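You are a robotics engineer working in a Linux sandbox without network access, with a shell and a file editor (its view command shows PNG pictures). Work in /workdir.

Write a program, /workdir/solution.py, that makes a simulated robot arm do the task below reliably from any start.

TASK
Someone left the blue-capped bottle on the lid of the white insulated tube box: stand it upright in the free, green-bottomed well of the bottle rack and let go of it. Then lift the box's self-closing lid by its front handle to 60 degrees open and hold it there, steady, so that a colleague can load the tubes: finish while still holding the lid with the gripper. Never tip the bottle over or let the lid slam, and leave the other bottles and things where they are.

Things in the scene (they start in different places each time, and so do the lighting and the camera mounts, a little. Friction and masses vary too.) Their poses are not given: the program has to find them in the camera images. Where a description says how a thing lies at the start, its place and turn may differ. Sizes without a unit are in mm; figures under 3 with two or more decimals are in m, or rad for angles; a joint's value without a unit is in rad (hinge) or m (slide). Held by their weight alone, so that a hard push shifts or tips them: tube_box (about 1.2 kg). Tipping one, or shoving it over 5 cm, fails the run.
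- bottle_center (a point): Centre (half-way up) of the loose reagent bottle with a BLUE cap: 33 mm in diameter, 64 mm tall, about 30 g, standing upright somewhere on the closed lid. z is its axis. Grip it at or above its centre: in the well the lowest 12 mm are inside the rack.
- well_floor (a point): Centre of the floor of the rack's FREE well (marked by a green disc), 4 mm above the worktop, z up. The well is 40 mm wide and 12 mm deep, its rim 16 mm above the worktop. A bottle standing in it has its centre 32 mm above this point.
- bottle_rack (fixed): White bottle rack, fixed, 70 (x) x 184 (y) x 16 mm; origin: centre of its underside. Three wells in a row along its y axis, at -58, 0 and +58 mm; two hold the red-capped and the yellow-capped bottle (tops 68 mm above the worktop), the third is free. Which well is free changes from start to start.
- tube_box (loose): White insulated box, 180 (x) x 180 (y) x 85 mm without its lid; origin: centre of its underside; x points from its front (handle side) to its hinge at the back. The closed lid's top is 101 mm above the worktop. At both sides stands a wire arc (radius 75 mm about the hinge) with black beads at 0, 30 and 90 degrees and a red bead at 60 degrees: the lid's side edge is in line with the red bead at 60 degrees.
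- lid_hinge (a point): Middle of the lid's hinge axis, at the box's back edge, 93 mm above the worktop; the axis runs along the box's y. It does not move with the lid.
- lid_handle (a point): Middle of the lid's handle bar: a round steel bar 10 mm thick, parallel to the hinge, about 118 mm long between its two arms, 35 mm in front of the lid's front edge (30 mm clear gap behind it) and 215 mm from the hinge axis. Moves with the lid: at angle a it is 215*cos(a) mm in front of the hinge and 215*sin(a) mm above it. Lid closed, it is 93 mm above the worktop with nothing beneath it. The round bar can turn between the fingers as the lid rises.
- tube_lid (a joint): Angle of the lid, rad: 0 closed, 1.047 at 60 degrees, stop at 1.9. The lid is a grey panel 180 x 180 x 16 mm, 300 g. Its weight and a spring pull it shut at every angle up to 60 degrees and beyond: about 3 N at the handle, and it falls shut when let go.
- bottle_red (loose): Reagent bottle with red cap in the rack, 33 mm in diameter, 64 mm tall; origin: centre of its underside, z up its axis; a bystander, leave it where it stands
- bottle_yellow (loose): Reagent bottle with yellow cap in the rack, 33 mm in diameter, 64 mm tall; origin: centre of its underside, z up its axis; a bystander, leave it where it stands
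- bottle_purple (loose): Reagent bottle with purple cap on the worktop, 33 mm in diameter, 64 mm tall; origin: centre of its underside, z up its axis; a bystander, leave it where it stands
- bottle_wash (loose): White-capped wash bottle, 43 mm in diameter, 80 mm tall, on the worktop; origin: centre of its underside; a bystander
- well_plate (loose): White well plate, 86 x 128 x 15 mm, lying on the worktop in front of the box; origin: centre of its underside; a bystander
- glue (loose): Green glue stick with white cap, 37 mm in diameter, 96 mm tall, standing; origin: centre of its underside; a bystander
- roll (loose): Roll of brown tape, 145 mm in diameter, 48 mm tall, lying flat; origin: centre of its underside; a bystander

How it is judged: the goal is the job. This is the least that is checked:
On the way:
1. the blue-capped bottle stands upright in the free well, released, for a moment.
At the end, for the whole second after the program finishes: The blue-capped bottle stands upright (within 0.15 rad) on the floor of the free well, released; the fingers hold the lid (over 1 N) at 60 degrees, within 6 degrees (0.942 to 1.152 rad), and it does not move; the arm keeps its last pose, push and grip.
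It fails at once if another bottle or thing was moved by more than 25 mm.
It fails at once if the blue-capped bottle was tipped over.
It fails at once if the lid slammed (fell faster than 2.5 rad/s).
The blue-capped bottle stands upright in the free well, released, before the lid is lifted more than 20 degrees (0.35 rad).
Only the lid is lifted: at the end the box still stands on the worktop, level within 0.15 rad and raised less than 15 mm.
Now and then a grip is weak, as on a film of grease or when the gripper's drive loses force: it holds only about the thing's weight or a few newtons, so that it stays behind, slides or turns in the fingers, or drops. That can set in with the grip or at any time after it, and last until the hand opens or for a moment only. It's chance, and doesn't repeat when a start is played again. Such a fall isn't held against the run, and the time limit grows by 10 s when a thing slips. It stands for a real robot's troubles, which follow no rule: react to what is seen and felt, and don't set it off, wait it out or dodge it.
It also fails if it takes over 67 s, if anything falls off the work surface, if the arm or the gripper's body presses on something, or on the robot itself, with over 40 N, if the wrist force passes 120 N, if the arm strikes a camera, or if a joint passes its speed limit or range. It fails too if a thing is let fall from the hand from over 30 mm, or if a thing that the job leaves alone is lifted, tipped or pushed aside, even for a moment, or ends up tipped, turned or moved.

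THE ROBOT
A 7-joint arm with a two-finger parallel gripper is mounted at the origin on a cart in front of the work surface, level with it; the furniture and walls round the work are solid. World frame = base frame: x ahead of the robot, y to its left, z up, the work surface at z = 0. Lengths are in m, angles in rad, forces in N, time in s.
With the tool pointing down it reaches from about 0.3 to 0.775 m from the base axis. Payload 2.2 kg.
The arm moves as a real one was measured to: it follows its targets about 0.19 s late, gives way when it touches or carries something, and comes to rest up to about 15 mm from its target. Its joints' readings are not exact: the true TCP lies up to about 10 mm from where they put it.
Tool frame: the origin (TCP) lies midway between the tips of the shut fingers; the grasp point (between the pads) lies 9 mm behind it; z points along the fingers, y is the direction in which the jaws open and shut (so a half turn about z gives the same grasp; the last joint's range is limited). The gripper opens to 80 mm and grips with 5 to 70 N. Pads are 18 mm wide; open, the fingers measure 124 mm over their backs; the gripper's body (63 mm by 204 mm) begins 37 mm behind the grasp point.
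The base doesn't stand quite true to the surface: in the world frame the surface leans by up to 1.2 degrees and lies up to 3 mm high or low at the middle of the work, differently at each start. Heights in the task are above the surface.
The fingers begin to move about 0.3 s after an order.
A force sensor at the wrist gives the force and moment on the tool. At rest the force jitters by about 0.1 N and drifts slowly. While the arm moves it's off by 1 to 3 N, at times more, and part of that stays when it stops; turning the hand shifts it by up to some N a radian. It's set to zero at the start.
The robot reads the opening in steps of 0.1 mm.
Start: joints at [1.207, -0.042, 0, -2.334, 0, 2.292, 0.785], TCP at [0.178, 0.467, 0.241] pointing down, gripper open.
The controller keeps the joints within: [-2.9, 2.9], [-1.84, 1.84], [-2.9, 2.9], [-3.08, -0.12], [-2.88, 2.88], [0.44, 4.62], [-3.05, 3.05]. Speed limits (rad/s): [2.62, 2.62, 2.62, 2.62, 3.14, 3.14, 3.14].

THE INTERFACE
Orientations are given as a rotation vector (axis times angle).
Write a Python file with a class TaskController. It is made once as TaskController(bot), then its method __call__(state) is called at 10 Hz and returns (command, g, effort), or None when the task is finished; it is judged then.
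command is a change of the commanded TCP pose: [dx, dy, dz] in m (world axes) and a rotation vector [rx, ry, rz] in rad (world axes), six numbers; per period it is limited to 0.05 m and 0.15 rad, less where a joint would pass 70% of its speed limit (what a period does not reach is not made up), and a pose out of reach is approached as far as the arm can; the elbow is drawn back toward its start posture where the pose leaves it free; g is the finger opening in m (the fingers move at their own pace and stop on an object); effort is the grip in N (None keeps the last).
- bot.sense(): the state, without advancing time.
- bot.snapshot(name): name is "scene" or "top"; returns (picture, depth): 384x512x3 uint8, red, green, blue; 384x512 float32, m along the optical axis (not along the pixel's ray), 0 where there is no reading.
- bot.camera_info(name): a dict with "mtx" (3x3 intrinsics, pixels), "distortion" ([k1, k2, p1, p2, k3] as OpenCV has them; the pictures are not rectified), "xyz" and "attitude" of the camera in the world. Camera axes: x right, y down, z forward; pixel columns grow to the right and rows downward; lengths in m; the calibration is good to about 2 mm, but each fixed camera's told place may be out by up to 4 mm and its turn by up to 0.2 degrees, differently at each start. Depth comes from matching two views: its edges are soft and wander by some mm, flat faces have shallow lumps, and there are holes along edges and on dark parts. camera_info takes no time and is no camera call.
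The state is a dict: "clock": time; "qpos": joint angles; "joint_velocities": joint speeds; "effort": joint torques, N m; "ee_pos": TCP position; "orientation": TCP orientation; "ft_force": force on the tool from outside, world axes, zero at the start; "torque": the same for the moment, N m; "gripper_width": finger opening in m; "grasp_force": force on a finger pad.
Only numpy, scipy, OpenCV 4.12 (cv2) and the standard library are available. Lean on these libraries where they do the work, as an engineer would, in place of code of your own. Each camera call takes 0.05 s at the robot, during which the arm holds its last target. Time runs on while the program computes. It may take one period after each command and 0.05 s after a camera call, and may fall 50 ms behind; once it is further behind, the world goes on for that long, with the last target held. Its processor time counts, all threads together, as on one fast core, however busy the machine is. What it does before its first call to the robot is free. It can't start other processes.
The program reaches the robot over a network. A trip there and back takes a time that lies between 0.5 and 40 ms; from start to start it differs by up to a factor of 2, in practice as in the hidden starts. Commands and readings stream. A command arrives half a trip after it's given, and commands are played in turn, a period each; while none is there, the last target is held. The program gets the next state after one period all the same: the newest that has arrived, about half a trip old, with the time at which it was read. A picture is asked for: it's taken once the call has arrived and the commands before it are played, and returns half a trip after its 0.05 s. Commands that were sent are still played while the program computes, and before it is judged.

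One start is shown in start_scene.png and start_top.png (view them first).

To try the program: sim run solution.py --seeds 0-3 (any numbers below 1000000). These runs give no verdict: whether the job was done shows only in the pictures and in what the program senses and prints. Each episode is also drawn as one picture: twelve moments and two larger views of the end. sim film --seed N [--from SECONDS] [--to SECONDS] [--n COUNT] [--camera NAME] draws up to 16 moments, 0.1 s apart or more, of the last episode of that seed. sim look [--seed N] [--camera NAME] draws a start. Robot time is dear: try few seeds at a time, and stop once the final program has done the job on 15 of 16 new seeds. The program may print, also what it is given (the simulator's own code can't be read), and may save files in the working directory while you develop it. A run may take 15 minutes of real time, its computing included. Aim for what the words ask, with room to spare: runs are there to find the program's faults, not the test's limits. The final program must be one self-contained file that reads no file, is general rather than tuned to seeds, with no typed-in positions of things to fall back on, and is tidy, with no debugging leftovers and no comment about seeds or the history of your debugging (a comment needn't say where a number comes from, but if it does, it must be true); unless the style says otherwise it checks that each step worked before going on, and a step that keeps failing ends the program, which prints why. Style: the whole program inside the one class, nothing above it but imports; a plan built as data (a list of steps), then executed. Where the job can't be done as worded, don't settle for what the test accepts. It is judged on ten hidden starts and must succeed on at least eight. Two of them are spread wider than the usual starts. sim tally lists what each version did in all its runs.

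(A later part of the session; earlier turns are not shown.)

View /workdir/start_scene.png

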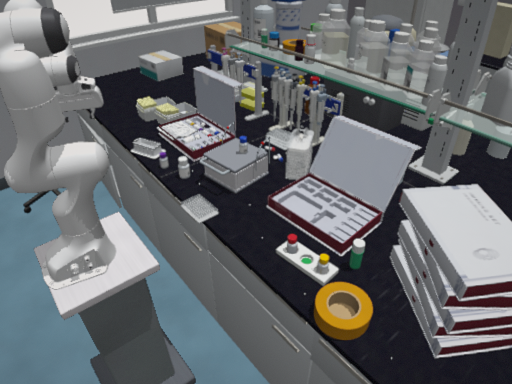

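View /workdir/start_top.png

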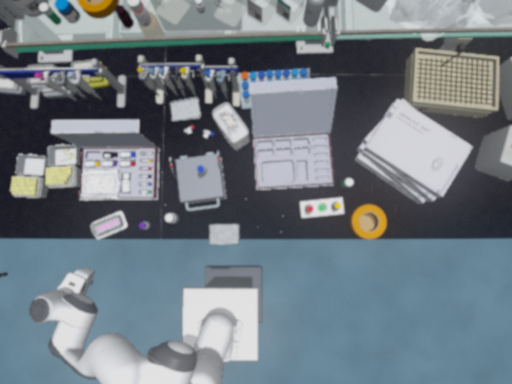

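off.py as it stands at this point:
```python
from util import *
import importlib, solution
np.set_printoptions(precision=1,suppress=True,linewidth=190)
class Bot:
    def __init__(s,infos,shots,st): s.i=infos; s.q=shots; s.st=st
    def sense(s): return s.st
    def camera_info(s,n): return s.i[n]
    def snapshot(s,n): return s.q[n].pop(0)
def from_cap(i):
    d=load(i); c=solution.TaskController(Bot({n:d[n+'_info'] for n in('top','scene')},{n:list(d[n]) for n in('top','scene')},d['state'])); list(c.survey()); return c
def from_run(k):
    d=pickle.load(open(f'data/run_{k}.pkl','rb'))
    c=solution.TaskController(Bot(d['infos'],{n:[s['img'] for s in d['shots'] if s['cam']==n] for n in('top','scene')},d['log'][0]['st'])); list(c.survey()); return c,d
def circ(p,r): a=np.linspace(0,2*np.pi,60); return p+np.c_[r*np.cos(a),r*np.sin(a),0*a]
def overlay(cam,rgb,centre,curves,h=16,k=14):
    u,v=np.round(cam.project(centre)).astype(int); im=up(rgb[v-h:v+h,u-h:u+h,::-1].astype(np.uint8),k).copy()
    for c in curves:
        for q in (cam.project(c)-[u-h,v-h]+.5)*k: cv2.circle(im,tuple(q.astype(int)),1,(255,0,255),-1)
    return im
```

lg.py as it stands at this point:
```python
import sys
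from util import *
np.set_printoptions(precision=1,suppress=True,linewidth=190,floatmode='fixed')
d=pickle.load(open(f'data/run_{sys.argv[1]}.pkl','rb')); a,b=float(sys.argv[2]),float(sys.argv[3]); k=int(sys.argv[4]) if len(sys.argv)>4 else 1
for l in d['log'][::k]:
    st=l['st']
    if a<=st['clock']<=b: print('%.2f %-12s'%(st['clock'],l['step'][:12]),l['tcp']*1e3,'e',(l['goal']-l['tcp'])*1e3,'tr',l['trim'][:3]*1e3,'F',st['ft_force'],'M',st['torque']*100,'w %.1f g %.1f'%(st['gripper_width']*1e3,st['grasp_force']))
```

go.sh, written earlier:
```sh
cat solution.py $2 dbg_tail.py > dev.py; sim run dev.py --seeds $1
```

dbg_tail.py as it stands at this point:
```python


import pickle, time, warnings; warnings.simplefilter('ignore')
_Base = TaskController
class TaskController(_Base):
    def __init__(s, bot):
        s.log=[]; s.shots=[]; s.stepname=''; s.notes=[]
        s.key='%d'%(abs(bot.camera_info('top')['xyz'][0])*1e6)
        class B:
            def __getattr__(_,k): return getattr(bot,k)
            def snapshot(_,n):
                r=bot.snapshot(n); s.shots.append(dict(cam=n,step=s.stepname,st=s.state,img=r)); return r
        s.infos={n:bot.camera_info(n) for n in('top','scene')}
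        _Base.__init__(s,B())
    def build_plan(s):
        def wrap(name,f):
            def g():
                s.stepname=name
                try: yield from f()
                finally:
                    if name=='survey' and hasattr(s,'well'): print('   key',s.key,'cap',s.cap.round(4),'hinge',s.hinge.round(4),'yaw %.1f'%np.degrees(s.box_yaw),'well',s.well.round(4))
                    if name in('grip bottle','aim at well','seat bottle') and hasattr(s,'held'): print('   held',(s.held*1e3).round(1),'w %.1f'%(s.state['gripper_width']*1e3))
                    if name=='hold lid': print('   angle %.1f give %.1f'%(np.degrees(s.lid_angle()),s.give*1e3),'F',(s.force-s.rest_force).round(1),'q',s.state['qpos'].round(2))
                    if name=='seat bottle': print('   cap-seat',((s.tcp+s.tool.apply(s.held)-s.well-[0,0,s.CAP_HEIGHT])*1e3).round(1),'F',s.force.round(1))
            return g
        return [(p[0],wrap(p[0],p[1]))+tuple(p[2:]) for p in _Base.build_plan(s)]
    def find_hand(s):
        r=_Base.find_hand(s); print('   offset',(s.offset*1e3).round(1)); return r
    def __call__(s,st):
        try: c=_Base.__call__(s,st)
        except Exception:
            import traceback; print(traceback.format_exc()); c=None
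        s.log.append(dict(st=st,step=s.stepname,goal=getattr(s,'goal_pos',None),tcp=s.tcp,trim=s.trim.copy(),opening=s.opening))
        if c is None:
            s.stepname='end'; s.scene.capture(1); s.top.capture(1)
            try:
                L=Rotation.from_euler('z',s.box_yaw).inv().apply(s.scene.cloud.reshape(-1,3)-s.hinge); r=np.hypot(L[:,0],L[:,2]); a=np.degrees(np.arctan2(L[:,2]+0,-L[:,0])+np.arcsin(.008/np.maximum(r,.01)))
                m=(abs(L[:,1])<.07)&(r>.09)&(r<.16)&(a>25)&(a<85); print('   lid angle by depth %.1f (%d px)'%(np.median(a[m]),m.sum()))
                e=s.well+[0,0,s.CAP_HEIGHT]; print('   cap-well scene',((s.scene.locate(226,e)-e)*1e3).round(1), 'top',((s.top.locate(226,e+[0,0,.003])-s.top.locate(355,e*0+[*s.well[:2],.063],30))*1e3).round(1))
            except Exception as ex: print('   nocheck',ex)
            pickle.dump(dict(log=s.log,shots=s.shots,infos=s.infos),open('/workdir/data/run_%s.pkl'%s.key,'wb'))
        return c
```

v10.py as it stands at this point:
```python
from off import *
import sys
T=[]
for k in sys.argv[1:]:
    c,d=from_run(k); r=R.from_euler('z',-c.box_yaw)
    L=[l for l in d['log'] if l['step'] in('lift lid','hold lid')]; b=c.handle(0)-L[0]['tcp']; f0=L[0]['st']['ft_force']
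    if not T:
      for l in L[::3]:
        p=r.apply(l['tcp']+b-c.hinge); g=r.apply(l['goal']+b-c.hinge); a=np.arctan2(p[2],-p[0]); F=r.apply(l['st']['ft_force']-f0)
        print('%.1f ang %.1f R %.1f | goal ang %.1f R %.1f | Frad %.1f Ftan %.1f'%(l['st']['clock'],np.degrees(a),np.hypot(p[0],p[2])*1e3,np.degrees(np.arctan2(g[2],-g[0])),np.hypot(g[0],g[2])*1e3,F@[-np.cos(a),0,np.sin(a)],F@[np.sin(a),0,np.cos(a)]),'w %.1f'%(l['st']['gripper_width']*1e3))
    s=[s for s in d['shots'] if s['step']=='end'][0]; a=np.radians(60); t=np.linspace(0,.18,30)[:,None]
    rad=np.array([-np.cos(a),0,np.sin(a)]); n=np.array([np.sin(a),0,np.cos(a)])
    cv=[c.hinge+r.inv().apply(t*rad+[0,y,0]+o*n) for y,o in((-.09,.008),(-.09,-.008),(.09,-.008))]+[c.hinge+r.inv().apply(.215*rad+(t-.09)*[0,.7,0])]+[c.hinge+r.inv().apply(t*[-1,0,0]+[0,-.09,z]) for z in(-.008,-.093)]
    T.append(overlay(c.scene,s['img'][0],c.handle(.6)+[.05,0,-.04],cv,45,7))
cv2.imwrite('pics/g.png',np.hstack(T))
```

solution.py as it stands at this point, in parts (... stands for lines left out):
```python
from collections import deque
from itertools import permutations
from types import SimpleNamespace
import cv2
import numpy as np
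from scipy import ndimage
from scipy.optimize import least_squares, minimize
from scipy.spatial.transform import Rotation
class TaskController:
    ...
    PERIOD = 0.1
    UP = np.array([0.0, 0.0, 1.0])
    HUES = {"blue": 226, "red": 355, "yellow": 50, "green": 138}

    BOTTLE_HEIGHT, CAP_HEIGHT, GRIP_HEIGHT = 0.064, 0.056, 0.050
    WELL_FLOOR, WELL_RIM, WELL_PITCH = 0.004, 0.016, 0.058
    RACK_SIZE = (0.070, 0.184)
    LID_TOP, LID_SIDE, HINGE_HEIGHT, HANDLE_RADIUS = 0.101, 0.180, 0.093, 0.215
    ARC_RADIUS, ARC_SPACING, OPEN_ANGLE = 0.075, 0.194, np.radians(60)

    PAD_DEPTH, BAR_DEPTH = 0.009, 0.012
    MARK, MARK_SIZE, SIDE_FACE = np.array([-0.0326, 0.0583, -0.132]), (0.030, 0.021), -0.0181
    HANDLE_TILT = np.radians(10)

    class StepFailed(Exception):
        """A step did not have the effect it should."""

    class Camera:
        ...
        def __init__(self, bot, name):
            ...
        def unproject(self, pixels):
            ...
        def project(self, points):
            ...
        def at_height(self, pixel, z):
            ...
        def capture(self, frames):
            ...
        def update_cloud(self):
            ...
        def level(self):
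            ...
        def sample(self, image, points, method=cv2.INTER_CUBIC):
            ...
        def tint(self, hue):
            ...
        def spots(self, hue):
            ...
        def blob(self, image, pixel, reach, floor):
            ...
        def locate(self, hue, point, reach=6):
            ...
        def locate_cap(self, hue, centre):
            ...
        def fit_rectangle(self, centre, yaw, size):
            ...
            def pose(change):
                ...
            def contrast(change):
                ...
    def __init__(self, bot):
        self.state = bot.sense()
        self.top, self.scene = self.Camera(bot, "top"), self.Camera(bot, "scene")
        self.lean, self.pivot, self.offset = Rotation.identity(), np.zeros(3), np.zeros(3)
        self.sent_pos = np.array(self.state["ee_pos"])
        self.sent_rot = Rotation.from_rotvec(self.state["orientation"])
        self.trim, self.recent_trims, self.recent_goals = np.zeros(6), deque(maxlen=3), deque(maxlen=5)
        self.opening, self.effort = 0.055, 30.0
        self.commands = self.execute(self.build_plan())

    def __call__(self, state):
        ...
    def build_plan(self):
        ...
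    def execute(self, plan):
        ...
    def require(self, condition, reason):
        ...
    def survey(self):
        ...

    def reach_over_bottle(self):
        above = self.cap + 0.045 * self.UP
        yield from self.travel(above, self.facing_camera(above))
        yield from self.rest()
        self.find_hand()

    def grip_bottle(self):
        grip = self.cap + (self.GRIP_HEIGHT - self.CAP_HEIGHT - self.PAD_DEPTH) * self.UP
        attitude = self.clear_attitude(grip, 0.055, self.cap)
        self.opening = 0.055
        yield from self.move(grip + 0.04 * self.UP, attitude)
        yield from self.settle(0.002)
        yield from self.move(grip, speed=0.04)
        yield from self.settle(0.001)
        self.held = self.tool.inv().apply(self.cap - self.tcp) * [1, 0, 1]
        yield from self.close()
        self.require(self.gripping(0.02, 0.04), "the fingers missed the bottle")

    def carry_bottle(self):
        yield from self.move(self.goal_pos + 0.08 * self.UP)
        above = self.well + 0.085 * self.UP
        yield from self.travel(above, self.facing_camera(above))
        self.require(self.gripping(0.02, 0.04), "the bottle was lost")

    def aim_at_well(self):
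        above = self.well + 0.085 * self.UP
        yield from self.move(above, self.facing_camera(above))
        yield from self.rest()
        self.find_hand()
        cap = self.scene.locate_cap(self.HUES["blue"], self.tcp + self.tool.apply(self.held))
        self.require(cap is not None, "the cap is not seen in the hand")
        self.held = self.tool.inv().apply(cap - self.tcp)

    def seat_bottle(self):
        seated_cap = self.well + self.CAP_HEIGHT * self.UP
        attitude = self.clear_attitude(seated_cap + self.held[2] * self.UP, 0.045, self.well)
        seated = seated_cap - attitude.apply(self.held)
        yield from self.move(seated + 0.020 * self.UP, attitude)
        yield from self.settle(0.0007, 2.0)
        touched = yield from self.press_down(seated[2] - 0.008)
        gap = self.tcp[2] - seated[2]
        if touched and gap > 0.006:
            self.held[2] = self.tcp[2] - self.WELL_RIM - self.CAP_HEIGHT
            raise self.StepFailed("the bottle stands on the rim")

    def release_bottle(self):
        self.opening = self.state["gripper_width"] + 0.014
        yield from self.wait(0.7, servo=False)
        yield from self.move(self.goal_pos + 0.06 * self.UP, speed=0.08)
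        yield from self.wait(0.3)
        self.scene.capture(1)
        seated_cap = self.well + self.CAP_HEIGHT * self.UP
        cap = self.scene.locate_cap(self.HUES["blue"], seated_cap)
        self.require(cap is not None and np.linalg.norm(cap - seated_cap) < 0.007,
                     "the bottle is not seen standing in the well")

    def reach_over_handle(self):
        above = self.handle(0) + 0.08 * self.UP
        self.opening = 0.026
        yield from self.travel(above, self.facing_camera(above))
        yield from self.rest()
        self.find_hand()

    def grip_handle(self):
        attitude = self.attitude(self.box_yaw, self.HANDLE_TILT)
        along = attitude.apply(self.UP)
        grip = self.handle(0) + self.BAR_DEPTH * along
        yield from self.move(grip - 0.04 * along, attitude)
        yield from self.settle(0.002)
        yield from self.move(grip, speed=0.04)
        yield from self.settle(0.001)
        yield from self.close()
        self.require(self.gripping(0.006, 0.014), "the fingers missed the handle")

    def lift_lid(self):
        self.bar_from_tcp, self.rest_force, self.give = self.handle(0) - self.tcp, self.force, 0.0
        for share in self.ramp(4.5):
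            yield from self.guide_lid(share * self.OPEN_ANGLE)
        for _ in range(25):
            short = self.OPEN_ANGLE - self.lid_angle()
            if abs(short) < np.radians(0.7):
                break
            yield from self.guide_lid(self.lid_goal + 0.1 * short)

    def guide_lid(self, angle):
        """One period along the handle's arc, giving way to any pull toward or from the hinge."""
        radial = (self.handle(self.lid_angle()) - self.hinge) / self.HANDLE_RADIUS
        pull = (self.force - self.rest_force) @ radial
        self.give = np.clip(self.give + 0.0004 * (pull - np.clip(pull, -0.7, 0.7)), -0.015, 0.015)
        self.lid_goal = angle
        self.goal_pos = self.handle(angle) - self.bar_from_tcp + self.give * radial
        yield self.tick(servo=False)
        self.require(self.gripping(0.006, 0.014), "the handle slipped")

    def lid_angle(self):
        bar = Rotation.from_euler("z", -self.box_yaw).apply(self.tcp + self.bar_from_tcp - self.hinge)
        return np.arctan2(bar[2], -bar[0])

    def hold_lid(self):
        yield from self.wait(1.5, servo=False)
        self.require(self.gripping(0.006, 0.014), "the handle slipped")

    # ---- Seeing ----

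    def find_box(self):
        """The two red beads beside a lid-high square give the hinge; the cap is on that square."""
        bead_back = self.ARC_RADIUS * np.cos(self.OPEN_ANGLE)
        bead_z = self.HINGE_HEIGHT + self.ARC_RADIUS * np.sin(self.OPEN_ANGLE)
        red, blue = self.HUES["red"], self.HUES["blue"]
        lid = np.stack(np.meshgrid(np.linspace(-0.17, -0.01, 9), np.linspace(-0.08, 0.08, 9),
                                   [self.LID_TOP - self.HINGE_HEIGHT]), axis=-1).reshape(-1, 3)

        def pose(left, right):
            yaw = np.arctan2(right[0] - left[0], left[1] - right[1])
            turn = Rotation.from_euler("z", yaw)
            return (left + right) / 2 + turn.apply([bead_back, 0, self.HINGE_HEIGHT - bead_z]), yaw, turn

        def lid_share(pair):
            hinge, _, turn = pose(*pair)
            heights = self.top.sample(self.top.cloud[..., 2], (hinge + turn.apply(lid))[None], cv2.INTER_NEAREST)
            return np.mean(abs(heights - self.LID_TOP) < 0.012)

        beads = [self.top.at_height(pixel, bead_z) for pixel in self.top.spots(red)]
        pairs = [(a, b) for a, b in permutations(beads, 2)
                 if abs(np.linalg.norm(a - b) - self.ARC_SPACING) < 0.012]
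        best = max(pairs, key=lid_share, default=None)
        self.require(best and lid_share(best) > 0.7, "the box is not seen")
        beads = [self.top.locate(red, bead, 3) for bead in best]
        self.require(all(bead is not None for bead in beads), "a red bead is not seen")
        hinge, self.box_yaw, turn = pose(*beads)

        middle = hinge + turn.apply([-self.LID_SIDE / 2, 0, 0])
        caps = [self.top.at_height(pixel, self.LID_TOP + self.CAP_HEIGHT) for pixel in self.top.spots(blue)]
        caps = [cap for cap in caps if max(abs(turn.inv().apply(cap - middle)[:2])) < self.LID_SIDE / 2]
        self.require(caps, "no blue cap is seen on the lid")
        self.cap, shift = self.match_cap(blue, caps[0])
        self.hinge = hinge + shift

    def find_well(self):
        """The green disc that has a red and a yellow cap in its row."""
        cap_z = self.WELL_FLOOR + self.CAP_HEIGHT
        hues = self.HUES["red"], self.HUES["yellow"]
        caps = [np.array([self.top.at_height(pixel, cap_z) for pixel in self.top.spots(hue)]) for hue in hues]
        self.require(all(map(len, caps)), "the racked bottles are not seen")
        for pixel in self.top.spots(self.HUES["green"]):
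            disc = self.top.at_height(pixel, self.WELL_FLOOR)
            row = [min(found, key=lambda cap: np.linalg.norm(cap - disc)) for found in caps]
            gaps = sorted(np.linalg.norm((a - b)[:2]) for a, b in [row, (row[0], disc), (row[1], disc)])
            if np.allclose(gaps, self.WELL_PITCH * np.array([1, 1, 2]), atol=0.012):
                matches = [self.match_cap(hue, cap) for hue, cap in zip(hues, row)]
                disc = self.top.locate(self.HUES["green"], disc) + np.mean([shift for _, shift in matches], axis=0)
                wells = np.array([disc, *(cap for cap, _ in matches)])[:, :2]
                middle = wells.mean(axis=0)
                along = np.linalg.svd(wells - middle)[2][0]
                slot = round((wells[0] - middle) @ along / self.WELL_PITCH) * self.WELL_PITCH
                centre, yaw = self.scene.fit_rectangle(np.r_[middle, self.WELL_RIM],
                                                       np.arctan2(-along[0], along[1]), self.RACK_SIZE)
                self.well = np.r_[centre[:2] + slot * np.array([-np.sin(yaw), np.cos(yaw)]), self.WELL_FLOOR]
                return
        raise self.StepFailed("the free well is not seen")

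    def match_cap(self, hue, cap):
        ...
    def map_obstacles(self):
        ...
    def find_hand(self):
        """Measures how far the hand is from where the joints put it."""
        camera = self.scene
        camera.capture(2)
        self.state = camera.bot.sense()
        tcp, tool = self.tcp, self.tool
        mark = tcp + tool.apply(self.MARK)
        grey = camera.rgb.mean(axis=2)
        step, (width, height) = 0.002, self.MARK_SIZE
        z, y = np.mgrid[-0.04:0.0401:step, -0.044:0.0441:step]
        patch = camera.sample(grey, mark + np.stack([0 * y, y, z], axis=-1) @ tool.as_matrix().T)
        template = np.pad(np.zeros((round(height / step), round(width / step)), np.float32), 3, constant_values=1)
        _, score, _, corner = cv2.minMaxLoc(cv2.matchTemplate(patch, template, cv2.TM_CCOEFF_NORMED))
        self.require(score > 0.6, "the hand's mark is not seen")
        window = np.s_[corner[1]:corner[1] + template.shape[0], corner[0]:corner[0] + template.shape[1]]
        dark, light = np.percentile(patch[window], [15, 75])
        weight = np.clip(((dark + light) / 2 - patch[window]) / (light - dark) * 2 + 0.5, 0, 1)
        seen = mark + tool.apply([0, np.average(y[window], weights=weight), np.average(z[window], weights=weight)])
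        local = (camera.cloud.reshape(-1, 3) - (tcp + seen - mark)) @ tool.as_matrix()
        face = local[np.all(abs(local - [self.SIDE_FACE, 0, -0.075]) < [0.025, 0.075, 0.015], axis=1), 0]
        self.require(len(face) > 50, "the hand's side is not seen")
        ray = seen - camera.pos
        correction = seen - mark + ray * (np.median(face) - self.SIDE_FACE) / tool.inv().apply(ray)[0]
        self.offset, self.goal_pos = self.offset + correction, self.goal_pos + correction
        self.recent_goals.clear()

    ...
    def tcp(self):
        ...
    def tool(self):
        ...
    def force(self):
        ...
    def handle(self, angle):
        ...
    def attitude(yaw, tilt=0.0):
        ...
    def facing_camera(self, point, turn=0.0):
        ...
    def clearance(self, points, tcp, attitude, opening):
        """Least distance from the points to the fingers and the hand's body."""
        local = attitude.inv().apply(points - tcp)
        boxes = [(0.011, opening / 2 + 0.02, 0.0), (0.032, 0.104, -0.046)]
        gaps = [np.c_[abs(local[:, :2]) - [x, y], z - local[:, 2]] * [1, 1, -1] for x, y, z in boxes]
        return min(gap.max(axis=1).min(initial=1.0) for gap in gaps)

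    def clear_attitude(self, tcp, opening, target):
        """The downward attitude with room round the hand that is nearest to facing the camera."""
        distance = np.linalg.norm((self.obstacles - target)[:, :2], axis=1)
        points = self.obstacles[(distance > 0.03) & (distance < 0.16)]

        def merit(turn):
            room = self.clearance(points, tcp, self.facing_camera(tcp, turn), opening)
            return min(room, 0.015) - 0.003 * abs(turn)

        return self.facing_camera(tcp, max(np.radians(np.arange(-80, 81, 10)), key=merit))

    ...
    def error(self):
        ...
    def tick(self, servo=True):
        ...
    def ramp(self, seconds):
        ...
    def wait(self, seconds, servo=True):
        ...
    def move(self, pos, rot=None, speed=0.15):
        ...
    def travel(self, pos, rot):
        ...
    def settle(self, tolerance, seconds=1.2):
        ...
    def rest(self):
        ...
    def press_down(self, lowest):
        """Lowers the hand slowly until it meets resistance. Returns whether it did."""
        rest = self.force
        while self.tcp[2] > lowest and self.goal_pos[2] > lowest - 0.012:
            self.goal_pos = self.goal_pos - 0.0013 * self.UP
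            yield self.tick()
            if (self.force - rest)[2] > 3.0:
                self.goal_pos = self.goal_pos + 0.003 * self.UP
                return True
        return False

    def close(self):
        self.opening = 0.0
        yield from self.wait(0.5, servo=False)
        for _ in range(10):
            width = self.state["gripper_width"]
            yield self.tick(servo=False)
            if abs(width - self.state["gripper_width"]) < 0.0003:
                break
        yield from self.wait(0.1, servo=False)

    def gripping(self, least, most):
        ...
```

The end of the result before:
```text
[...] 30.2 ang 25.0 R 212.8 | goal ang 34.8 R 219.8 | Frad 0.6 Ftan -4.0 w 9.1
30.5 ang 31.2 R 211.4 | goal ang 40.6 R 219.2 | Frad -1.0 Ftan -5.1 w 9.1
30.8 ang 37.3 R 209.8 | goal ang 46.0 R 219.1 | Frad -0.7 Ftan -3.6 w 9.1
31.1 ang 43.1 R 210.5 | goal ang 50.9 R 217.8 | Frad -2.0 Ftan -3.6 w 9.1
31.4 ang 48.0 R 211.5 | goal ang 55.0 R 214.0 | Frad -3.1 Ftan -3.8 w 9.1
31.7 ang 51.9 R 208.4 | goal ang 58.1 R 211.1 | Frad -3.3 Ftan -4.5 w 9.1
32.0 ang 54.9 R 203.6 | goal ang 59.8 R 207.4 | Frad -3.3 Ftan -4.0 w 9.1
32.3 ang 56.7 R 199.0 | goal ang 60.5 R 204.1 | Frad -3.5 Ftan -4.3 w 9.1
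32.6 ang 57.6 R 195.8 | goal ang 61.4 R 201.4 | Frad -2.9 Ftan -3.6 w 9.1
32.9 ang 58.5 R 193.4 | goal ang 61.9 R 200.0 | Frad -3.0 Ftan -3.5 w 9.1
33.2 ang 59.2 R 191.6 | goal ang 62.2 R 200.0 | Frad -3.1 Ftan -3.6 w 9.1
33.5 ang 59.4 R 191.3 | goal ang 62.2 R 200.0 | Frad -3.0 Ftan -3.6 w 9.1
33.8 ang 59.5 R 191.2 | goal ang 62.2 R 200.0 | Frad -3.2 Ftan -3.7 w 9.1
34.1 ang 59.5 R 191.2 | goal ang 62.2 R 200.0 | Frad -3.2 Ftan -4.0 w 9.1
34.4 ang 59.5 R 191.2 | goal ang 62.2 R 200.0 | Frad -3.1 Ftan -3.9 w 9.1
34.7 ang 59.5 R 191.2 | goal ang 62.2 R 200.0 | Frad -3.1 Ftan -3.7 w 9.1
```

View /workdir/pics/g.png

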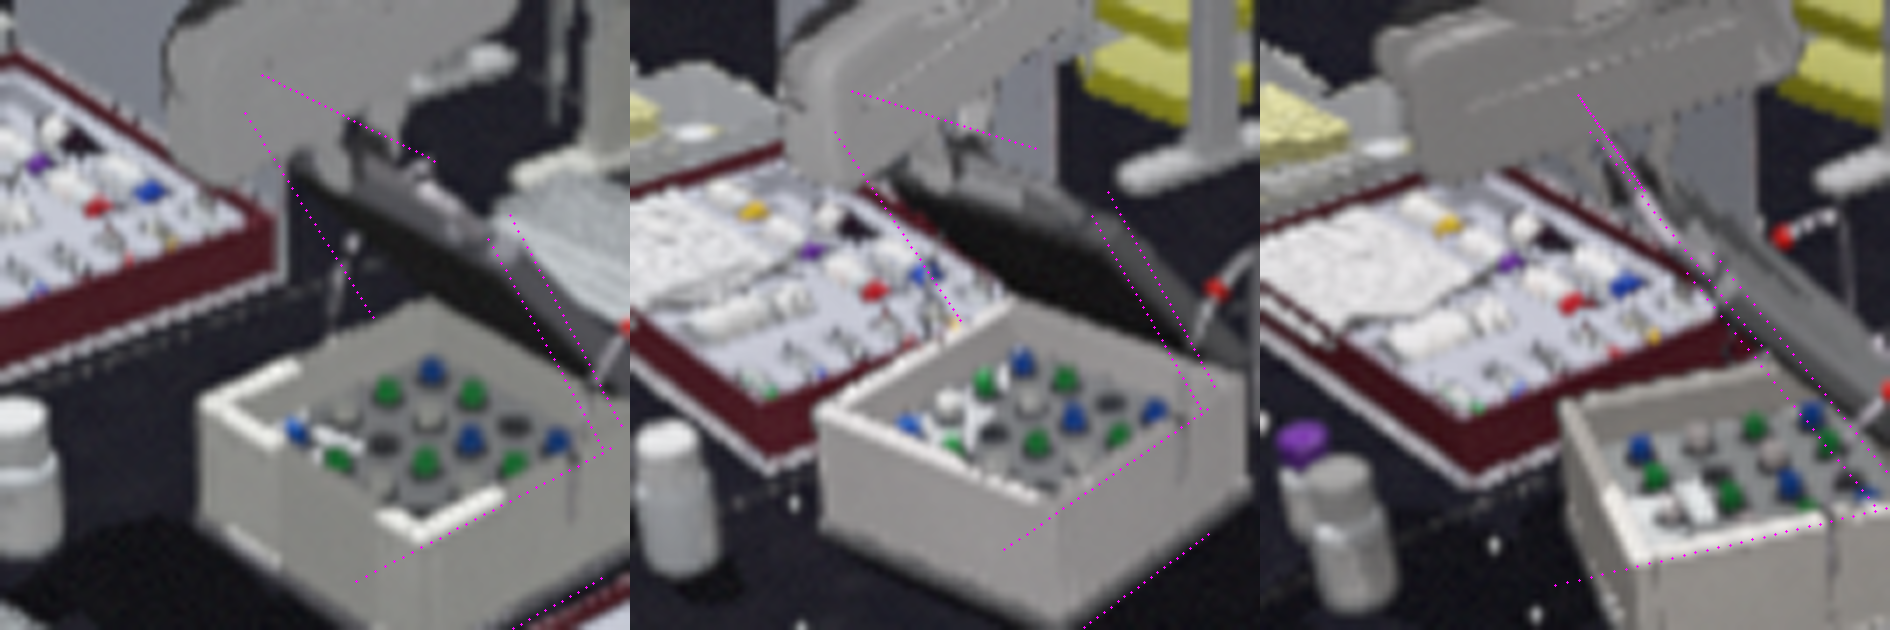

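```bash
cd /workdir; cat > v11.py <<'E'
from off import *
import sys
T=[]
for k in sys.argv[1:]:
    c,d=from_run(k); sc=c.scene; Z=c.UP
    s=(c.well-sc.pos)*[1,1,0]; s/=np.linalg.norm(s); B=np.array([s,np.cross(Z,s)])*1e3; e=c.well+.056*Z
    out=[]
    for st in ('release bottle','reach over handle','end'):
        sh=[s for s in d['shots'] if s['step']==st and s['cam']=='scene'][0]; sc.rgb=sh['img'][0].astype(np.float32); sc.hsv=cv2.cvtColor(sc.rgb,cv2.COLOR_RGB2HSV)
        out.append(B@(sc.locate_cap(226,e)-e)); out.append(B@(sc.locate(226,e)-e))
    T.append(overlay(sc,sh['img'][0],c.well+.03*Z,[circ(c.well+.012*Z,.02),circ(e-.008*Z,.014),circ(e+.008*Z,.014)],20,11))
    g=[(l['st']['grasp_force'],l['st']['gripper_width']*1e3) for l in d['log'] if l['step'] in('carry bottle','aim at well','seat bottle')]
    L=[l for l in d['log'] if l['step']=='seat bottle'][-1]; L2=[l for l in d['log'] if l['step']=='release bottle']
    print(k,*out,np.min(g,0),np.max(g,0),'tcp move in release',B@(L2[7]['tcp']-L['tcp']),B@(L2[11]['tcp']-L['tcp']),(L2[11]['tcp']-L['tcp'])[2]*1e3,'yaw',np.degrees(R.from_rotvec(L['st']['orientation']).as_euler('ZYX')))
cv2.imwrite('pics/g.png',np.vstack([np.hstack(T[:3]),np.hstack(T[3:6])]))
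E
python3 v11.py 441810 394209 383355 435892 391569 422760 2>&1 | grep -v Warn; python3 lg.py 422760 16 20.5
```

View /workdir/pics/g.png

```text
441810 [ 1.9 -2.3] [ 0.5 -2.6] [ 2.6 -2.5] [ 2.3 -3. ] [ 2.6 -2.5] [ 2.3 -2.9] [28.7 28. ] [29. 28.] tcp move in release [-0.   0.1] [-0.1 -4.2] 1.5724413703000484 yaw [  61.9    0.1 -179.2]
394209 [ 1.4 -1.2] [ 0.2 -1.6] [ 1.3 -1.1] [ 2.5 -1. ] [ 1.4 -1.1] [ 2.5 -1.1] [30. 30.] [30. 30.] tcp move in release [0.2 0. ] [ 0.4 -3.7] 1.1938517924350092 yaw [ 73.5  -1.1 179.9]
383355 [ 1.1 -1.7] [ 0.1 -1.7] [ 1.2 -1.3] [ 2.3 -1.2] [ 1.2 -1.3] [ 2.3 -1.2] [28.9 28.1] [29.2 28.1] tcp move in release [0.3 0.6] [ 1.1 -3.3] 0.6786393084907694 yaw [ 76.8  -0.5 178.7]
435892 [ 0.7 -3.3] [-1.  -3.7] [ 1.5 -3. ] [ 3.2 -2.8] [ 1.5 -3. ] [ 3.2 -2.8] [29.  29.8] [29.2 29.8] tcp move in release [0.2 0.4] [ 1.  -3.8] 1.3357746773329793 yaw [  94.     0.2 -179.4]
391569 [ 1.3 -1.9] [ 0.5 -2.6] [ 1.6 -1.7] [ 2.3 -2.5] [ 1.8 -1.7] [ 2.2 -2.6] [28.8 28.8] [29.1 28.8] tcp move in release [-0.4  0.1] [ 0.6 -4.3] 1.7857589593720038 yaw [  70.4   -1.  -179.9]
422760 [ 0.8 -3.4] [ 0.1 -4. ] [ 1.1 -3.3] [ 3.1 -3.4] [ 1.2 -3.3] [ 3.2 -3.4] [28.9 29.4] [29.3 29.4] tcp move in release [-0.3  0.8] [ 0.6 -4.4] 1.3738033183764222 yaw [  81.1   -0.1 -179.6]
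16.08 seat bottle  [ 502.2 -408.0   65.4] e [ 1.2 -0.1 -1.3] tr [ 3.2 -4.1 -3.4] F [-0.2  0.4 -0.1] M [-3.4  3.4  0.7] w 29.4 g 28.9
16.18 seat bottle  [ 502.2 -408.0   65.4] e [ 1.2 -0.1 -2.5] tr [ 3.4 -4.2 -3.4] F [-0.1  0.3 -0.2] M [-4.0  2.5 -0.3] w 29.4 g 28.9
16.28 seat bottle  [ 502.2 -408.0   65.2] e [ 1.2 -0.0 -3.6] tr [ 3.6 -4.2 -3.4] F [-0.2  0.1 -0.3] M [-3.1  2.5  0.4] w 29.4 g 28.9
16.38 seat bottle  [ 502.2 -408.1   64.5] e [ 1.2  0.0 -4.2] tr [ 3.8 -4.1 -3.4] F [-0.3  0.3  0.0] M [-3.4  2.5 -0.3] w 29.4 g 28.9
16.48 seat bottle  [ 502.3 -408.1   63.3] e [ 1.1  0.1 -4.3] tr [ 4.1 -4.1 -3.4] F [-0.2  0.5 -0.2] M [-4.2  2.7  0.5] w 29.4 g 28.9
16.58 seat bottle  [ 502.3 -408.2   61.8] e [ 1.1  0.1 -4.1] tr [ 4.3 -4.1 -3.4] F [-0.0  0.5 -0.5] M [-3.5  3.8 -0.9] w 29.4 g 28.9
16.68 seat bottle  [ 502.4 -408.3   60.3] e [ 1.0  0.2 -4.0] tr [ 4.4 -4.0 -3.4] F [-0.2  0.1 -0.3] M [-3.9  2.6 -2.0] w 29.4 g 28.9
16.78 seat bottle  [ 502.5 -408.4   59.0] e [ 0.9  0.3 -3.9] tr [ 4.6 -3.9 -3.4] F [-0.2 -0.0 -0.5] M [-4.4  3.7  0.3] w 29.4 g 28.9
16.88 seat bottle  [ 502.7 -408.5   57.6] e [ 0.7  0.4 -3.9] tr [ 4.7 -3.8 -3.4] F [-0.5  0.3  0.0] M [-3.2  4.5 -1.4] w 29.4 g 28.9
16.98 seat bottle  [ 502.8 -408.5   56.3] e [ 0.6  0.5 -3.9] tr [ 4.8 -3.7 -3.4] F [-0.6 -0.1 -0.2] M [-4.8  3.2 -0.4] w 29.4 g 28.9
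17.08 seat bottle  [ 502.9 -408.5   55.1] e [ 0.5  0.4 -3.9] tr [ 4.8 -3.6 -3.4] F [-0.5  0.1  0.0] M [-4.0  3.6  0.5] w 29.4 g 28.9
17.18 seat bottle  [ 503.0 -408.4   53.8] e [ 0.4  0.3 -3.9] tr [ 4.9 -3.6 -3.4] F [-0.7  0.4 -0.1] M [-4.1  4.2 -0.5] w 29.4 g 28.9
17.28 seat bottle  [ 503.1 -408.3   52.5] e [ 0.3  0.2 -3.9] tr [ 4.9 -3.6 -3.4] F [-1.0  0.2 -0.2] M [-4.9  4.3 -1.4] w 29.4 g 28.9
17.38 seat bottle  [ 503.2 -408.3   51.2] e [ 0.2  0.2 -3.9] tr [ 4.9 -3.5 -3.4] F [-0.5  0.8 -0.4] M [-4.3  4.2 -0.4] w 29.4 g 28.9
17.48 seat bottle  [ 503.3 -408.2   49.9] e [ 0.1  0.2 -4.0] tr [ 4.9 -3.5 -3.4] F [ 0.1  0.4 -0.4] M [-4.7  3.2 -0.2] w 29.4 g 28.9
17.58 seat bottle  [ 503.3 -408.2   48.6] e [ 0.1  0.1 -4.0] tr [ 5.0 -3.5 -3.4] F [-0.1  0.0 -0.6] M [-4.5  5.0 -0.1] w 29.4 g 28.9
17.68 seat bottle  [ 503.3 -408.1   47.3] e [ 0.1  0.1 -4.0] tr [ 5.0 -3.5 -3.4] F [-0.8  0.6 -1.1] M [-3.3  4.2 -1.3] w 29.4 g 28.9
17.78 seat bottle  [ 503.4 -408.1   46.0] e [ 0.0  0.0 -4.0] tr [ 5.0 -3.5 -3.4] F [-0.2  0.4 -0.1] M [-4.6  2.9  0.2] w 29.4 g 28.9
17.88 seat bottle  [ 503.4 -408.1   44.8] e [ 0.0  0.0 -4.0] tr [ 5.0 -3.5 -3.4] F [0.0 0.3 0.1] M [-5.1  4.3 -0.5] w 29.4 g 28.9
17.98 seat bottle  [ 503.5 -408.1   43.7] e [-0.1  0.1 -4.2] tr [ 4.9 -3.5 -3.4] F [-0.9  0.9  2.8] M [ 9.8 18.1 -1.4] w 29.4 g 29.3
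18.08 seat bottle  [ 503.8 -408.2   43.7] e [-0.4  0.2 -5.5] tr [ 4.7 -3.4 -3.4] F [-0.8  0.4  1.5] M [ 3.2 12.9 -1.1] w 29.4 g 29.1
18.18 seat bottle  [ 503.9 -408.4   43.6] e [-0.5  0.3 -6.8] tr [ 4.6 -3.3 -3.4] F [-0.6  0.5  2.1] M [ 5.0 13.8 -1.0] w 29.4 g 29.2
18.28 seat bottle  [ 504.0 -408.4   43.6] e [-0.6  0.4 -8.1] tr [ 4.5 -3.2 -3.4] F [-0.9  0.7  2.8] M [ 8.9 18.3 -0.4] w 29.4 g 29.3
18.38 release bott [ 504.0 -408.4   43.6] e [-0.6  0.4 -5.0] tr [ 4.5 -3.2 -3.4] F [-1.2  0.7  3.6] M [10.6 21.9 -1.0] w 29.4 g 29.4
18.48 release bott [ 504.1 -408.5   43.6] e [-0.7  0.4 -5.0] tr [ 4.5 -3.2 -3.4] F [-1.2  0.9  4.0] M [11.9 25.5 -0.8] w 29.4 g 29.4
18.58 release bott [ 504.1 -408.5   43.6] e [-0.7  0.5 -5.1] tr [ 4.5 -3.2 -3.4] F [-1.0  0.7  3.0] M [ 6.6 18.6 -0.6] w 29.4 g 29.3
18.68 release bott [ 504.1 -408.5   43.6] e [-0.7  0.5 -5.1] tr [ 4.5 -3.2 -3.4] F [-0.9  0.6  3.0] M [ 7.4 18.4 -1.1] w 29.4 g 29.3
18.78 release bott [ 504.0 -408.4   43.2] e [-0.7  0.3 -4.6] tr [ 4.5 -3.2 -3.4] F [-0.2  0.3  1.0] M [-4.6  2.4  1.0] w 34.8 g 0.0
18.88 release bott [ 503.7 -408.2   41.4] e [-0.3  0.1 -2.8] tr [ 4.5 -3.2 -3.4] F [-1.0  0.2  0.1] M [-5.0  5.1 -0.6] w 42.0 g 0.0
18.98 release bott [ 503.4 -408.0   39.8] e [ 0.0 -0.1 -1.2] tr [ 4.5 -3.2 -3.4] F [-0.5  0.2  0.5] M [-4.6  3.7 -0.3] w 43.3 g 0.0
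19.08 release bott [ 503.2 -408.0   39.0] e [ 0.1 -0.1  2.9] tr [ 4.5 -3.2 -3.4] F [-0.7  0.2  0.4] M [-4.5  3.8 -0.4] w 43.4 g 0.0
19.18 release bott [ 503.3 -408.1   39.0] e [ 0.1 -0.0 11.5] tr [ 4.5 -3.2 -3.4] F [-0.7  0.5  0.4] M [-4.1  3.4  0.0] w 43.4 g 0.0
19.28 release bott [ 503.8 -408.4   39.4] e [-0.4  0.3 22.7] tr [ 4.5 -3.2 -3.4] F [-0.6  0.5 -0.1] M [-3.6  3.7 -0.1] w 43.4 g 0.0
19.38 release bott [ 505.2 -409.5   40.9] e [-1.8  1.4 34.0] tr [ 4.5 -3.2 -3.4] F [-0.2  0.2 -0.4] M [-3.5  6.7  0.1] w 43.4 g 0.0
19.48 release bott [ 507.4 -411.3   45.0] e [-4.0  3.3 41.7] tr [ 4.5 -3.2 -3.4] F [-0.1  0.3 -0.3] M [-2.8  6.8 -1.2] w 43.4 g 0.0
19.58 release bott [ 509.8 -413.4   53.2] e [-6.4  5.4 42.1] tr [ 4.5 -3.2 -3.4] F [-0.0 -0.1  1.1] M [-4.2  4.7 -1.9] w 43.4 g 0.0
19.68 release bott [ 511.3 -414.7   64.6] e [-7.9  6.7 33.9] tr [ 4.5 -3.2 -3.4] F [-0.1  0.9  0.8] M [-2.2  7.3 -0.8] w 43.4 g 0.0
19.78 release bott [ 512.2 -415.6   77.3] e [-8.8  7.5 21.3] tr [ 4.5 -3.2 -3.4] F [ 0.7 -0.2 -0.4] M [-2.2  6.3 -0.0] w 43.4 g 0.0
19.88 release bott [ 512.9 -416.1   87.9] e [-9.5  8.0 10.7] tr [ 4.5 -3.2 -3.4] F [ 0.2 -0.0  0.0] M [-1.2  5.9  0.1] w 43.4 g 0.0
19.98 release bott [ 513.4 -416.4   93.8] e [-10.0   8.3   4.7] tr [-0.5  0.9 -3.4] F [-0.5  0.7  1.0] M [-1.4  7.1 -0.7] w 43.4 g 0.0
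20.08 release bott [ 513.5 -416.4   95.1] e [-10.1   8.3   3.5] tr [-3.1  3.0 -1.6] F [-0.1  0.4  0.4] M [-3.8  2.0 -1.2] w 43.4 g 0.0
20.18 release bott [ 511.8 -415.0   93.8] e [-8.4  7.0  4.8] tr [-3.5  3.4 -0.1] F [-0.2  0.4  1.3] M [-2.2  5.9 -1.6] w 43.4 g 0.0
20.28 reach over h [ 509.4 -413.0   92.1] e [-6.0  4.9  9.9] tr [-3.5  3.4 -0.1] F [-0.6 -0.3 -0.0] M [-2.4  7.6 -1.6] w 43.4 g 0.0
20.45 reach over h [ 507.3 -411.3   92.6] e [-3.9  3.2 18.7] tr [-3.5  3.4 -0.1] F [-0.2  0.7  0.4] M [-4.1  4.8 -0.3] w 43.4 g 0.0
```

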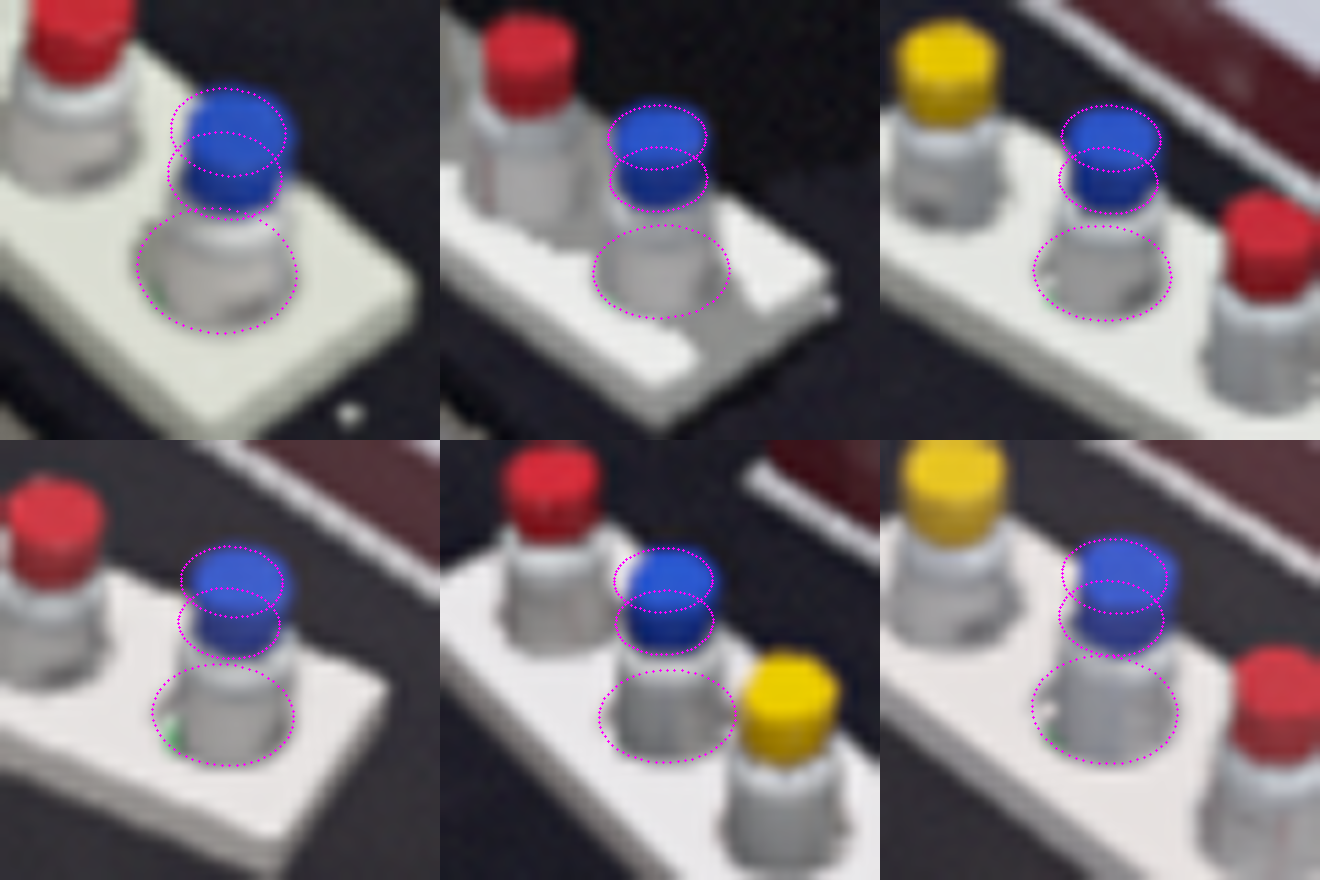

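```bash
cd /workdir; python3 - <<'E'
s=open('solution.py').read()
a=s.index("    def grip_bottle"); b=s.index("    # ---- Seeing")
s=s[:a]+'''    def grip_bottle(self):
        grip = self.cap + (self.GRIP_HEIGHT - self.CAP_HEIGHT - self.PAD_DEPTH) * self.UP
        self.opening, self.effort = self.BOTTLE_OPENING, self.BOTTLE_EFFORT
        yield from self.move(grip + 0.04 * self.UP, self.clear_attitude(grip, self.cap))
        yield from self.settle(0.002)
        yield from self.move(grip, speed=0.03)
        yield from self.settle(0.0012)
        yield from self.close()
        self.held = self.tool.inv().apply(self.cap - self.tcp) * [1, 0, 1]
        self.require(self.gripping(0.02, 0.04), "the fingers missed the bottle")

    def carry_bottle(self):
        self.reverse()
        yield from self.move(self.goal_pos + 0.08 * self.UP)
        above = self.well + 0.085 * self.UP
        yield from self.travel(above, self.facing_camera(above))
        self.require(self.gripping(0.02, 0.04), "the bottle was lost")

    def aim_at_well(self):
        above = self.well + 0.085 * self.UP
        yield from self.move(above, self.facing_camera(above))
        yield from self.rest()
        self.find_hand()
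        expected = self.tcp + self.tool.apply(self.held)
        cap = self.scene.locate_cap(self.HUES["blue"], expected)
        self.require(cap is not None, "the cap is not seen in the hand")
        self.dbg = self.tool.inv().apply(cap - expected)
        self.shift_hand(cap - expected)

    def seat_bottle(self):
        seated_cap = self.well + self.CAP_HEIGHT * self.UP
        attitude = self.clear_attitude(seated_cap + self.held[2] * self.UP, self.well)
        seated = seated_cap - attitude.apply(self.held)
        yield from self.move(seated + 0.024 * self.UP, attitude)
        yield from self.settle(0.0008, 2.0)
        touched = yield from self.press_down(seated[2] - 0.008)
        gap = self.tcp[2] - seated[2]
        if touched and gap > 0.006:
            self.held[2] = self.tcp[2] - self.WELL_RIM - self.CAP_HEIGHT
            raise self.StepFailed("the bottle stands on the rim")

    def release_bottle(self):
        yield from self.let_go(self.BOTTLE_OPENING, 0.06)
        self.scene.capture(1)
        seated_cap = self.well + self.CAP_HEIGHT * self.UP
        cap = self.scene.locate_cap(self.HUES["blue"], seated_cap)
        self.require(cap is not None and np.linalg.norm(cap - seated_cap) < 0.007,
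                     "the bottle is not seen standing in the well")

    def reach_over_handle(self):
        above = self.handle(0) + 0.08 * self.UP
        self.opening, self.effort = self.BAR_OPENING, self.BAR_EFFORT
        yield from self.travel(above, self.facing_camera(above))
        yield from self.rest()
        self.find_hand()
        self.track_box()

    def grip_handle(self):
        attitude = self.attitude(self.box_yaw, self.HANDLE_TILT)
        along = attitude.apply(self.UP)
        grip = self.handle(0) + self.BAR_DEPTH * along
        yield from self.move(grip - 0.045 * along, attitude)
        yield from self.settle(0.002)
        yield from self.move(grip, speed=0.03)
        yield from self.settle(0.0012)
        self.rest_force = self.force
        yield from self.close()
        self.require(self.gripping(0.006, 0.014), "the fingers missed the handle")

    def lift_lid(self):
        self.reverse()
        self.bar_from_tcp, self.give = self.handle(0) - self.tcp, 0.0
        for share in self.ramp(6.0):
            yield from self.guide_lid(share * self.OPEN_ANGLE)
        self.track_box()
        for _ in range(40):
            short = self.OPEN_ANGLE - self.bar_in_hand()[0]
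            if abs(short) < np.radians(1):
                break
            yield from self.guide_lid(self.lid_goal + 0.12 * short)

    def guide_lid(self, angle):
        """One period along the handle's arc, giving way to any force that would slide the box."""
        backward = Rotation.from_euler("z", self.box_yaw).apply([1, 0, 0])
        self.give = np.clip(self.give + 0.0006 * (self.force - self.rest_force) @ backward, -0.04, 0.04)
        self.lid_goal = angle
        self.goal_pos = self.handle(angle) - self.bar_from_tcp + self.give * backward
        yield self.tick(servo=False)
        self.require(self.gripping(0.006, 0.014), "the handle slipped")

    def bar_in_hand(self):
        """The raised lid's angle and the bar's depth in the jaws: where the tool's axis cuts the arc."""
        to_box = Rotation.from_euler("z", -self.box_yaw)
        tip, back = to_box.apply([self.tcp - self.hinge, -self.tool.apply(self.UP)])[:, [0, 2]]
        depth = np.roots([back @ back, 2 * tip @ back, tip @ tip - self.HANDLE_RADIUS ** 2]).real.max()
        x, z = tip + depth * back
        return np.arctan2(z, -x), depth

    def hold_lid(self):
        yield from self.wait(1.5, servo=False)
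        self.track_box()
        self.require(self.gripping(0.006, 0.014), "the handle slipped")

'''+s[b:]
s=s.replace("PAD_DEPTH, BAR_DEPTH = 0.009, 0.012","PAD_DEPTH, BAR_DEPTH = 0.009, 0.015\n    BOTTLE_OPENING, BOTTLE_EFFORT, BAR_OPENING, BAR_EFFORT = 0.052, 30.0, 0.025, 16.0")
s=s.replace("self.opening, self.effort = 0.055, 30.0","self.opening, self.effort = self.BOTTLE_OPENING, self.BOTTLE_EFFORT")
s=s.replace('''        correction = seen - mark + ray * (np.median(face) - self.SIDE_FACE) / tool.inv().apply(ray)[0]
        self.offset''','''        self.shift_hand(seen - mark + ray * (np.median(face) - self.SIDE_FACE) / tool.inv().apply(ray)[0])

    def shift_hand(self, correction):
        """Corrects the hand's believed place without moving it."""
        self.offset''')
s=s.replace('''        hinge, self.box_yaw, turn = pose(*beads)
''','''        hinge, self.box_yaw, turn = pose(*beads)
        self.bead = min(beads, key=lambda bead: np.linalg.norm(bead - self.top.pos))
''')
s=s.replace('''    def find_well(self):''','''    def track_box(self):
        """Follows any slide of the box by the bead nearest to the top camera."""
        self.top.capture(1)
        bead = self.top.locate(self.HUES["red"], self.bead)
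        if bead is not None:
            print("   slide", ((bead - self.bead) * 1e3).round(1))
            self.hinge, self.bead = self.hinge + bead - self.bead, bead

    def find_well(self):''')
s=s.replace("def clear_attitude(self, tcp, opening, target)","def clear_attitude(self, tcp, target)").replace("self.facing_camera(tcp, turn), opening)","self.facing_camera(tcp, turn), self.BOTTLE_OPENING)")
s=s.replace('''            if (self.force - rest)[2] > 3.0:
                self.goal_pos = self.goal_pos + 0.003 * self.UP
''','''            if (self.force - rest)[2] > 2.5:
                self.goal_pos = np.r_[self.goal_pos[:2], self.tcp[2]]
''')
s=s.replace('''    def close(self):''','''    def reverse(self):
        """Friction changes sign when the hand turns back, and so must the trim against it."""
        self.trim = -self.trim
        self.recent_trims.clear()

    def let_go(self, opening, distance):
        self.opening = opening
        yield from self.wait(0.7, servo=False)
        self.reverse()
        yield from self.move(self.goal_pos - distance * self.goal_rot.apply(self.UP), speed=0.04)
        yield from self.wait(0.2, servo=False)

    def close(self):''')
open('solution.py','w').write(s)
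s=open('dbg_tail.py').read()
s=s.replace("print('   angle %.1f give %.1f'%(np.degrees(s.lid_angle()),s.give*1e3)","print('   angle %.1f depth %.1f give %.1f'%(np.degrees(s.bar_in_hand()[0]),s.bar_in_hand()[1]*1e3,s.give*1e3)")
s=s.replace("                    if name=='seat bottle'","                    if name=='aim at well' and hasattr(s,'dbg'): print('   resid',(s.dbg*1e3).round(1))\n                    if name=='seat bottle'")
s=s.replace(", 'top',((s.top.locate(226,e+[0,0,.003])-s.top.locate(355,e*0+[*s.well[:2],.063],30))*1e3).round(1)","")
s=s.replace("s.scene.locate(226,e)","s.scene.locate_cap(226,e)")
open('dbg_tail.py','w').write(s)
E
sed -i "s/b=c.handle(0)-L/b=c.handle(0)-L/" v10.py; sh go.sh 7-10
```

```text
seed 7: ran (13.72 s, 0.19 s of it while the program computed)
  peaks (forces smoothed over 0.04 s; joint_speed as a share of its limit): {'wrist_N': 4.31, 'joint_speed': 0.17}
  printed:
       key 402312 cap [0.5941 0.114  0.157 ] hinge [0.6694 0.0607 0.093 ] yaw -24.2 well [ 0.4809 -0.3029  0.004 ]
      0.7 s  survey: done
       offset [-3.2  5.1 -2.6]
      4.4 s  reach over bottle: done
       held [ -0.1  -0.  -13.7] w 27.1
      7.9 s  grip bottle: done
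     12.3 s  carry bottle: failed, the bottle was lost
    Giving up: 'carry bottle' failed 1 times.
       lid angle by depth 35.5 (72 px)
       nocheck unsupported operand type(s) for -: 'NoneType' and 'float'
seed 8: ran (40.67 s, 0.17 s of it while the program computed)
  peaks (forces smoothed over 0.04 s; joint_speed as a share of its limit): {'wrist_N': 6.65, 'joint_speed': 0.29}
  printed:
       key 401095 cap [0.5592 0.0779 0.157 ] hinge [0.6853 0.1149 0.093 ] yaw 10.6 well [ 0.4843 -0.3142  0.004 ]
      0.6 s  survey: done
       offset [ 2.7  8.7 -1.8]
      4.3 s  reach over bottle: done
       held [ -0.9   0.  -14.4] w 28.5
      7.8 s  grip bottle: done
     12.0 s  carry bottle: done
       offset [ 5.8  8.  -3. ]
       held [ -0.9   0.  -14.4] w 28.5
       resid [ 2.2 -0.9 -0. ]
     12.8 s  aim at well: done
       held [ -0.9   0.  -14.4] w 28.5
       cap-seat [-0.6  0.1 -0.4] F [-1.2  1.6  3.1]
     17.0 s  seat bottle: done
     19.6 s  release bottle: done
       offset [ 1.3  5.6 -0.5]
       slide [-0.  0.  0.]
     23.7 s  reach over handle: done
     29.0 s  grip handle: done
       slide [-2.1 -0.2  0. ]
     37.7 s  lift lid: done
       slide [-0.1  0.3 -0. ]
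       angle 59.1 depth 9.7 give -24.4 F [-0.5 -0.5 -6.9] q [ 0.13  0.08  0.02 -2.15 -0.01  2.39 -0.82]
     39.2 s  hold lid: done
       lid angle by depth 57.2 (251 px)
       cap-well scene [ 1.4 -0.1  0. ]
seed 9: ran (40.6 s, 0.14 s of it while the program computed)
  peaks (forces smoothed over 0.04 s; joint_speed as a share of its limit): {'wrist_N': 6.75, 'joint_speed': 0.36}
  printed:
       key 409051 cap [0.5527 0.143  0.157 ] hinge [0.6437 0.1223 0.093 ] yaw 21.6 well [ 0.4961 -0.3187  0.004 ]
      0.6 s  survey: done
       offset [-0.3 13.3  0.1]
      4.2 s  reach over bottle: done
       held [ -0.8   0.  -14.3] w 29.2
      7.8 s  grip bottle: done
     12.2 s  carry bottle: done
       offset [ 3.1 11.5 -3.7]
       held [ -0.8   0.  -14.3] w 29.2
       resid [ 2.9 -1.8 -0. ]
     13.0 s  aim at well: done
       held [ -0.8   0.  -14.3] w 29.2
       cap-seat [-1.9  1.2 -1. ] F [-1.3 -0.4  4.3]
     16.8 s  seat bottle: done
     19.4 s  release bottle: done
       offset [-0.7 11.8  0. ]
       slide [ 0.1 -0.1  0. ]
     23.4 s  reach over handle: done
     28.9 s  grip handle: done
       slide [-2.7  0.7  0. ]
     37.6 s  lift lid: done
       slide [-0.9  0.7  0. ]
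       angle 59.4 depth 10.2 give -25.3 F [-0.2 -0.7 -6.7] q [ 0.1  -0.    0.02 -2.26  0.07  2.4  -1.1 ]
     39.1 s  hold lid: done
       lid angle by depth 57.7 (196 px)
       cap-well scene [-1.3  0.   0. ]
seed 10: ran (34.74 s, 0.23 s of it while the program computed)
  peaks (forces smoothed over 0.04 s; joint_speed as a share of its limit): {'wrist_N': 5.12, 'joint_speed': 0.36}
  printed:
       key 425528 cap [0.5691 0.116  0.157 ] hinge [0.6685 0.1152 0.093 ] yaw 20.1 well [ 0.4494 -0.2089  0.004 ]
      0.7 s  survey: done
       offset [ 4.  12.7 -0.3]
      4.3 s  reach over bottle: done
       held [  0.   -0.  -14.2] w 29.3
      7.8 s  grip bottle: done
     11.8 s  carry bottle: done
       offset [ 5.3 11.4 -1.7]
       held [  0.   -0.  -14.2] w 29.3
       resid [ 0.5 -2.2  0. ]
     12.5 s  aim at well: done
       held [  0.   -0.  -14.2] w 29.3
       cap-seat [-0.4  0.2 -0.3] F [-0.8  0.2  2.4]
     17.5 s  seat bottle: done
     20.1 s  release bottle: done
       offset [ 3.2 11.1  0.4]
       slide [0.2 0.1 0. ]
     23.8 s  reach over handle: done
     30.0 s  grip handle: done
     33.3 s  lift lid: failed, the handle slipped
    Giving up: 'lift lid' failed 1 times.
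       lid angle by depth 36.2 (51 px)
       cap-well scene [ 2.  -1.7  0. ]
seed 7 drawn, picture: /workdir/pics/film_21_7.png
seed 8 drawn, picture: /workdir/pics/film_21_8.png
seed 9 drawn, picture: /workdir/pics/film_21_9.png
seed 10 drawn, picture: /workdir/pics/film_21_10.png
4 run
```

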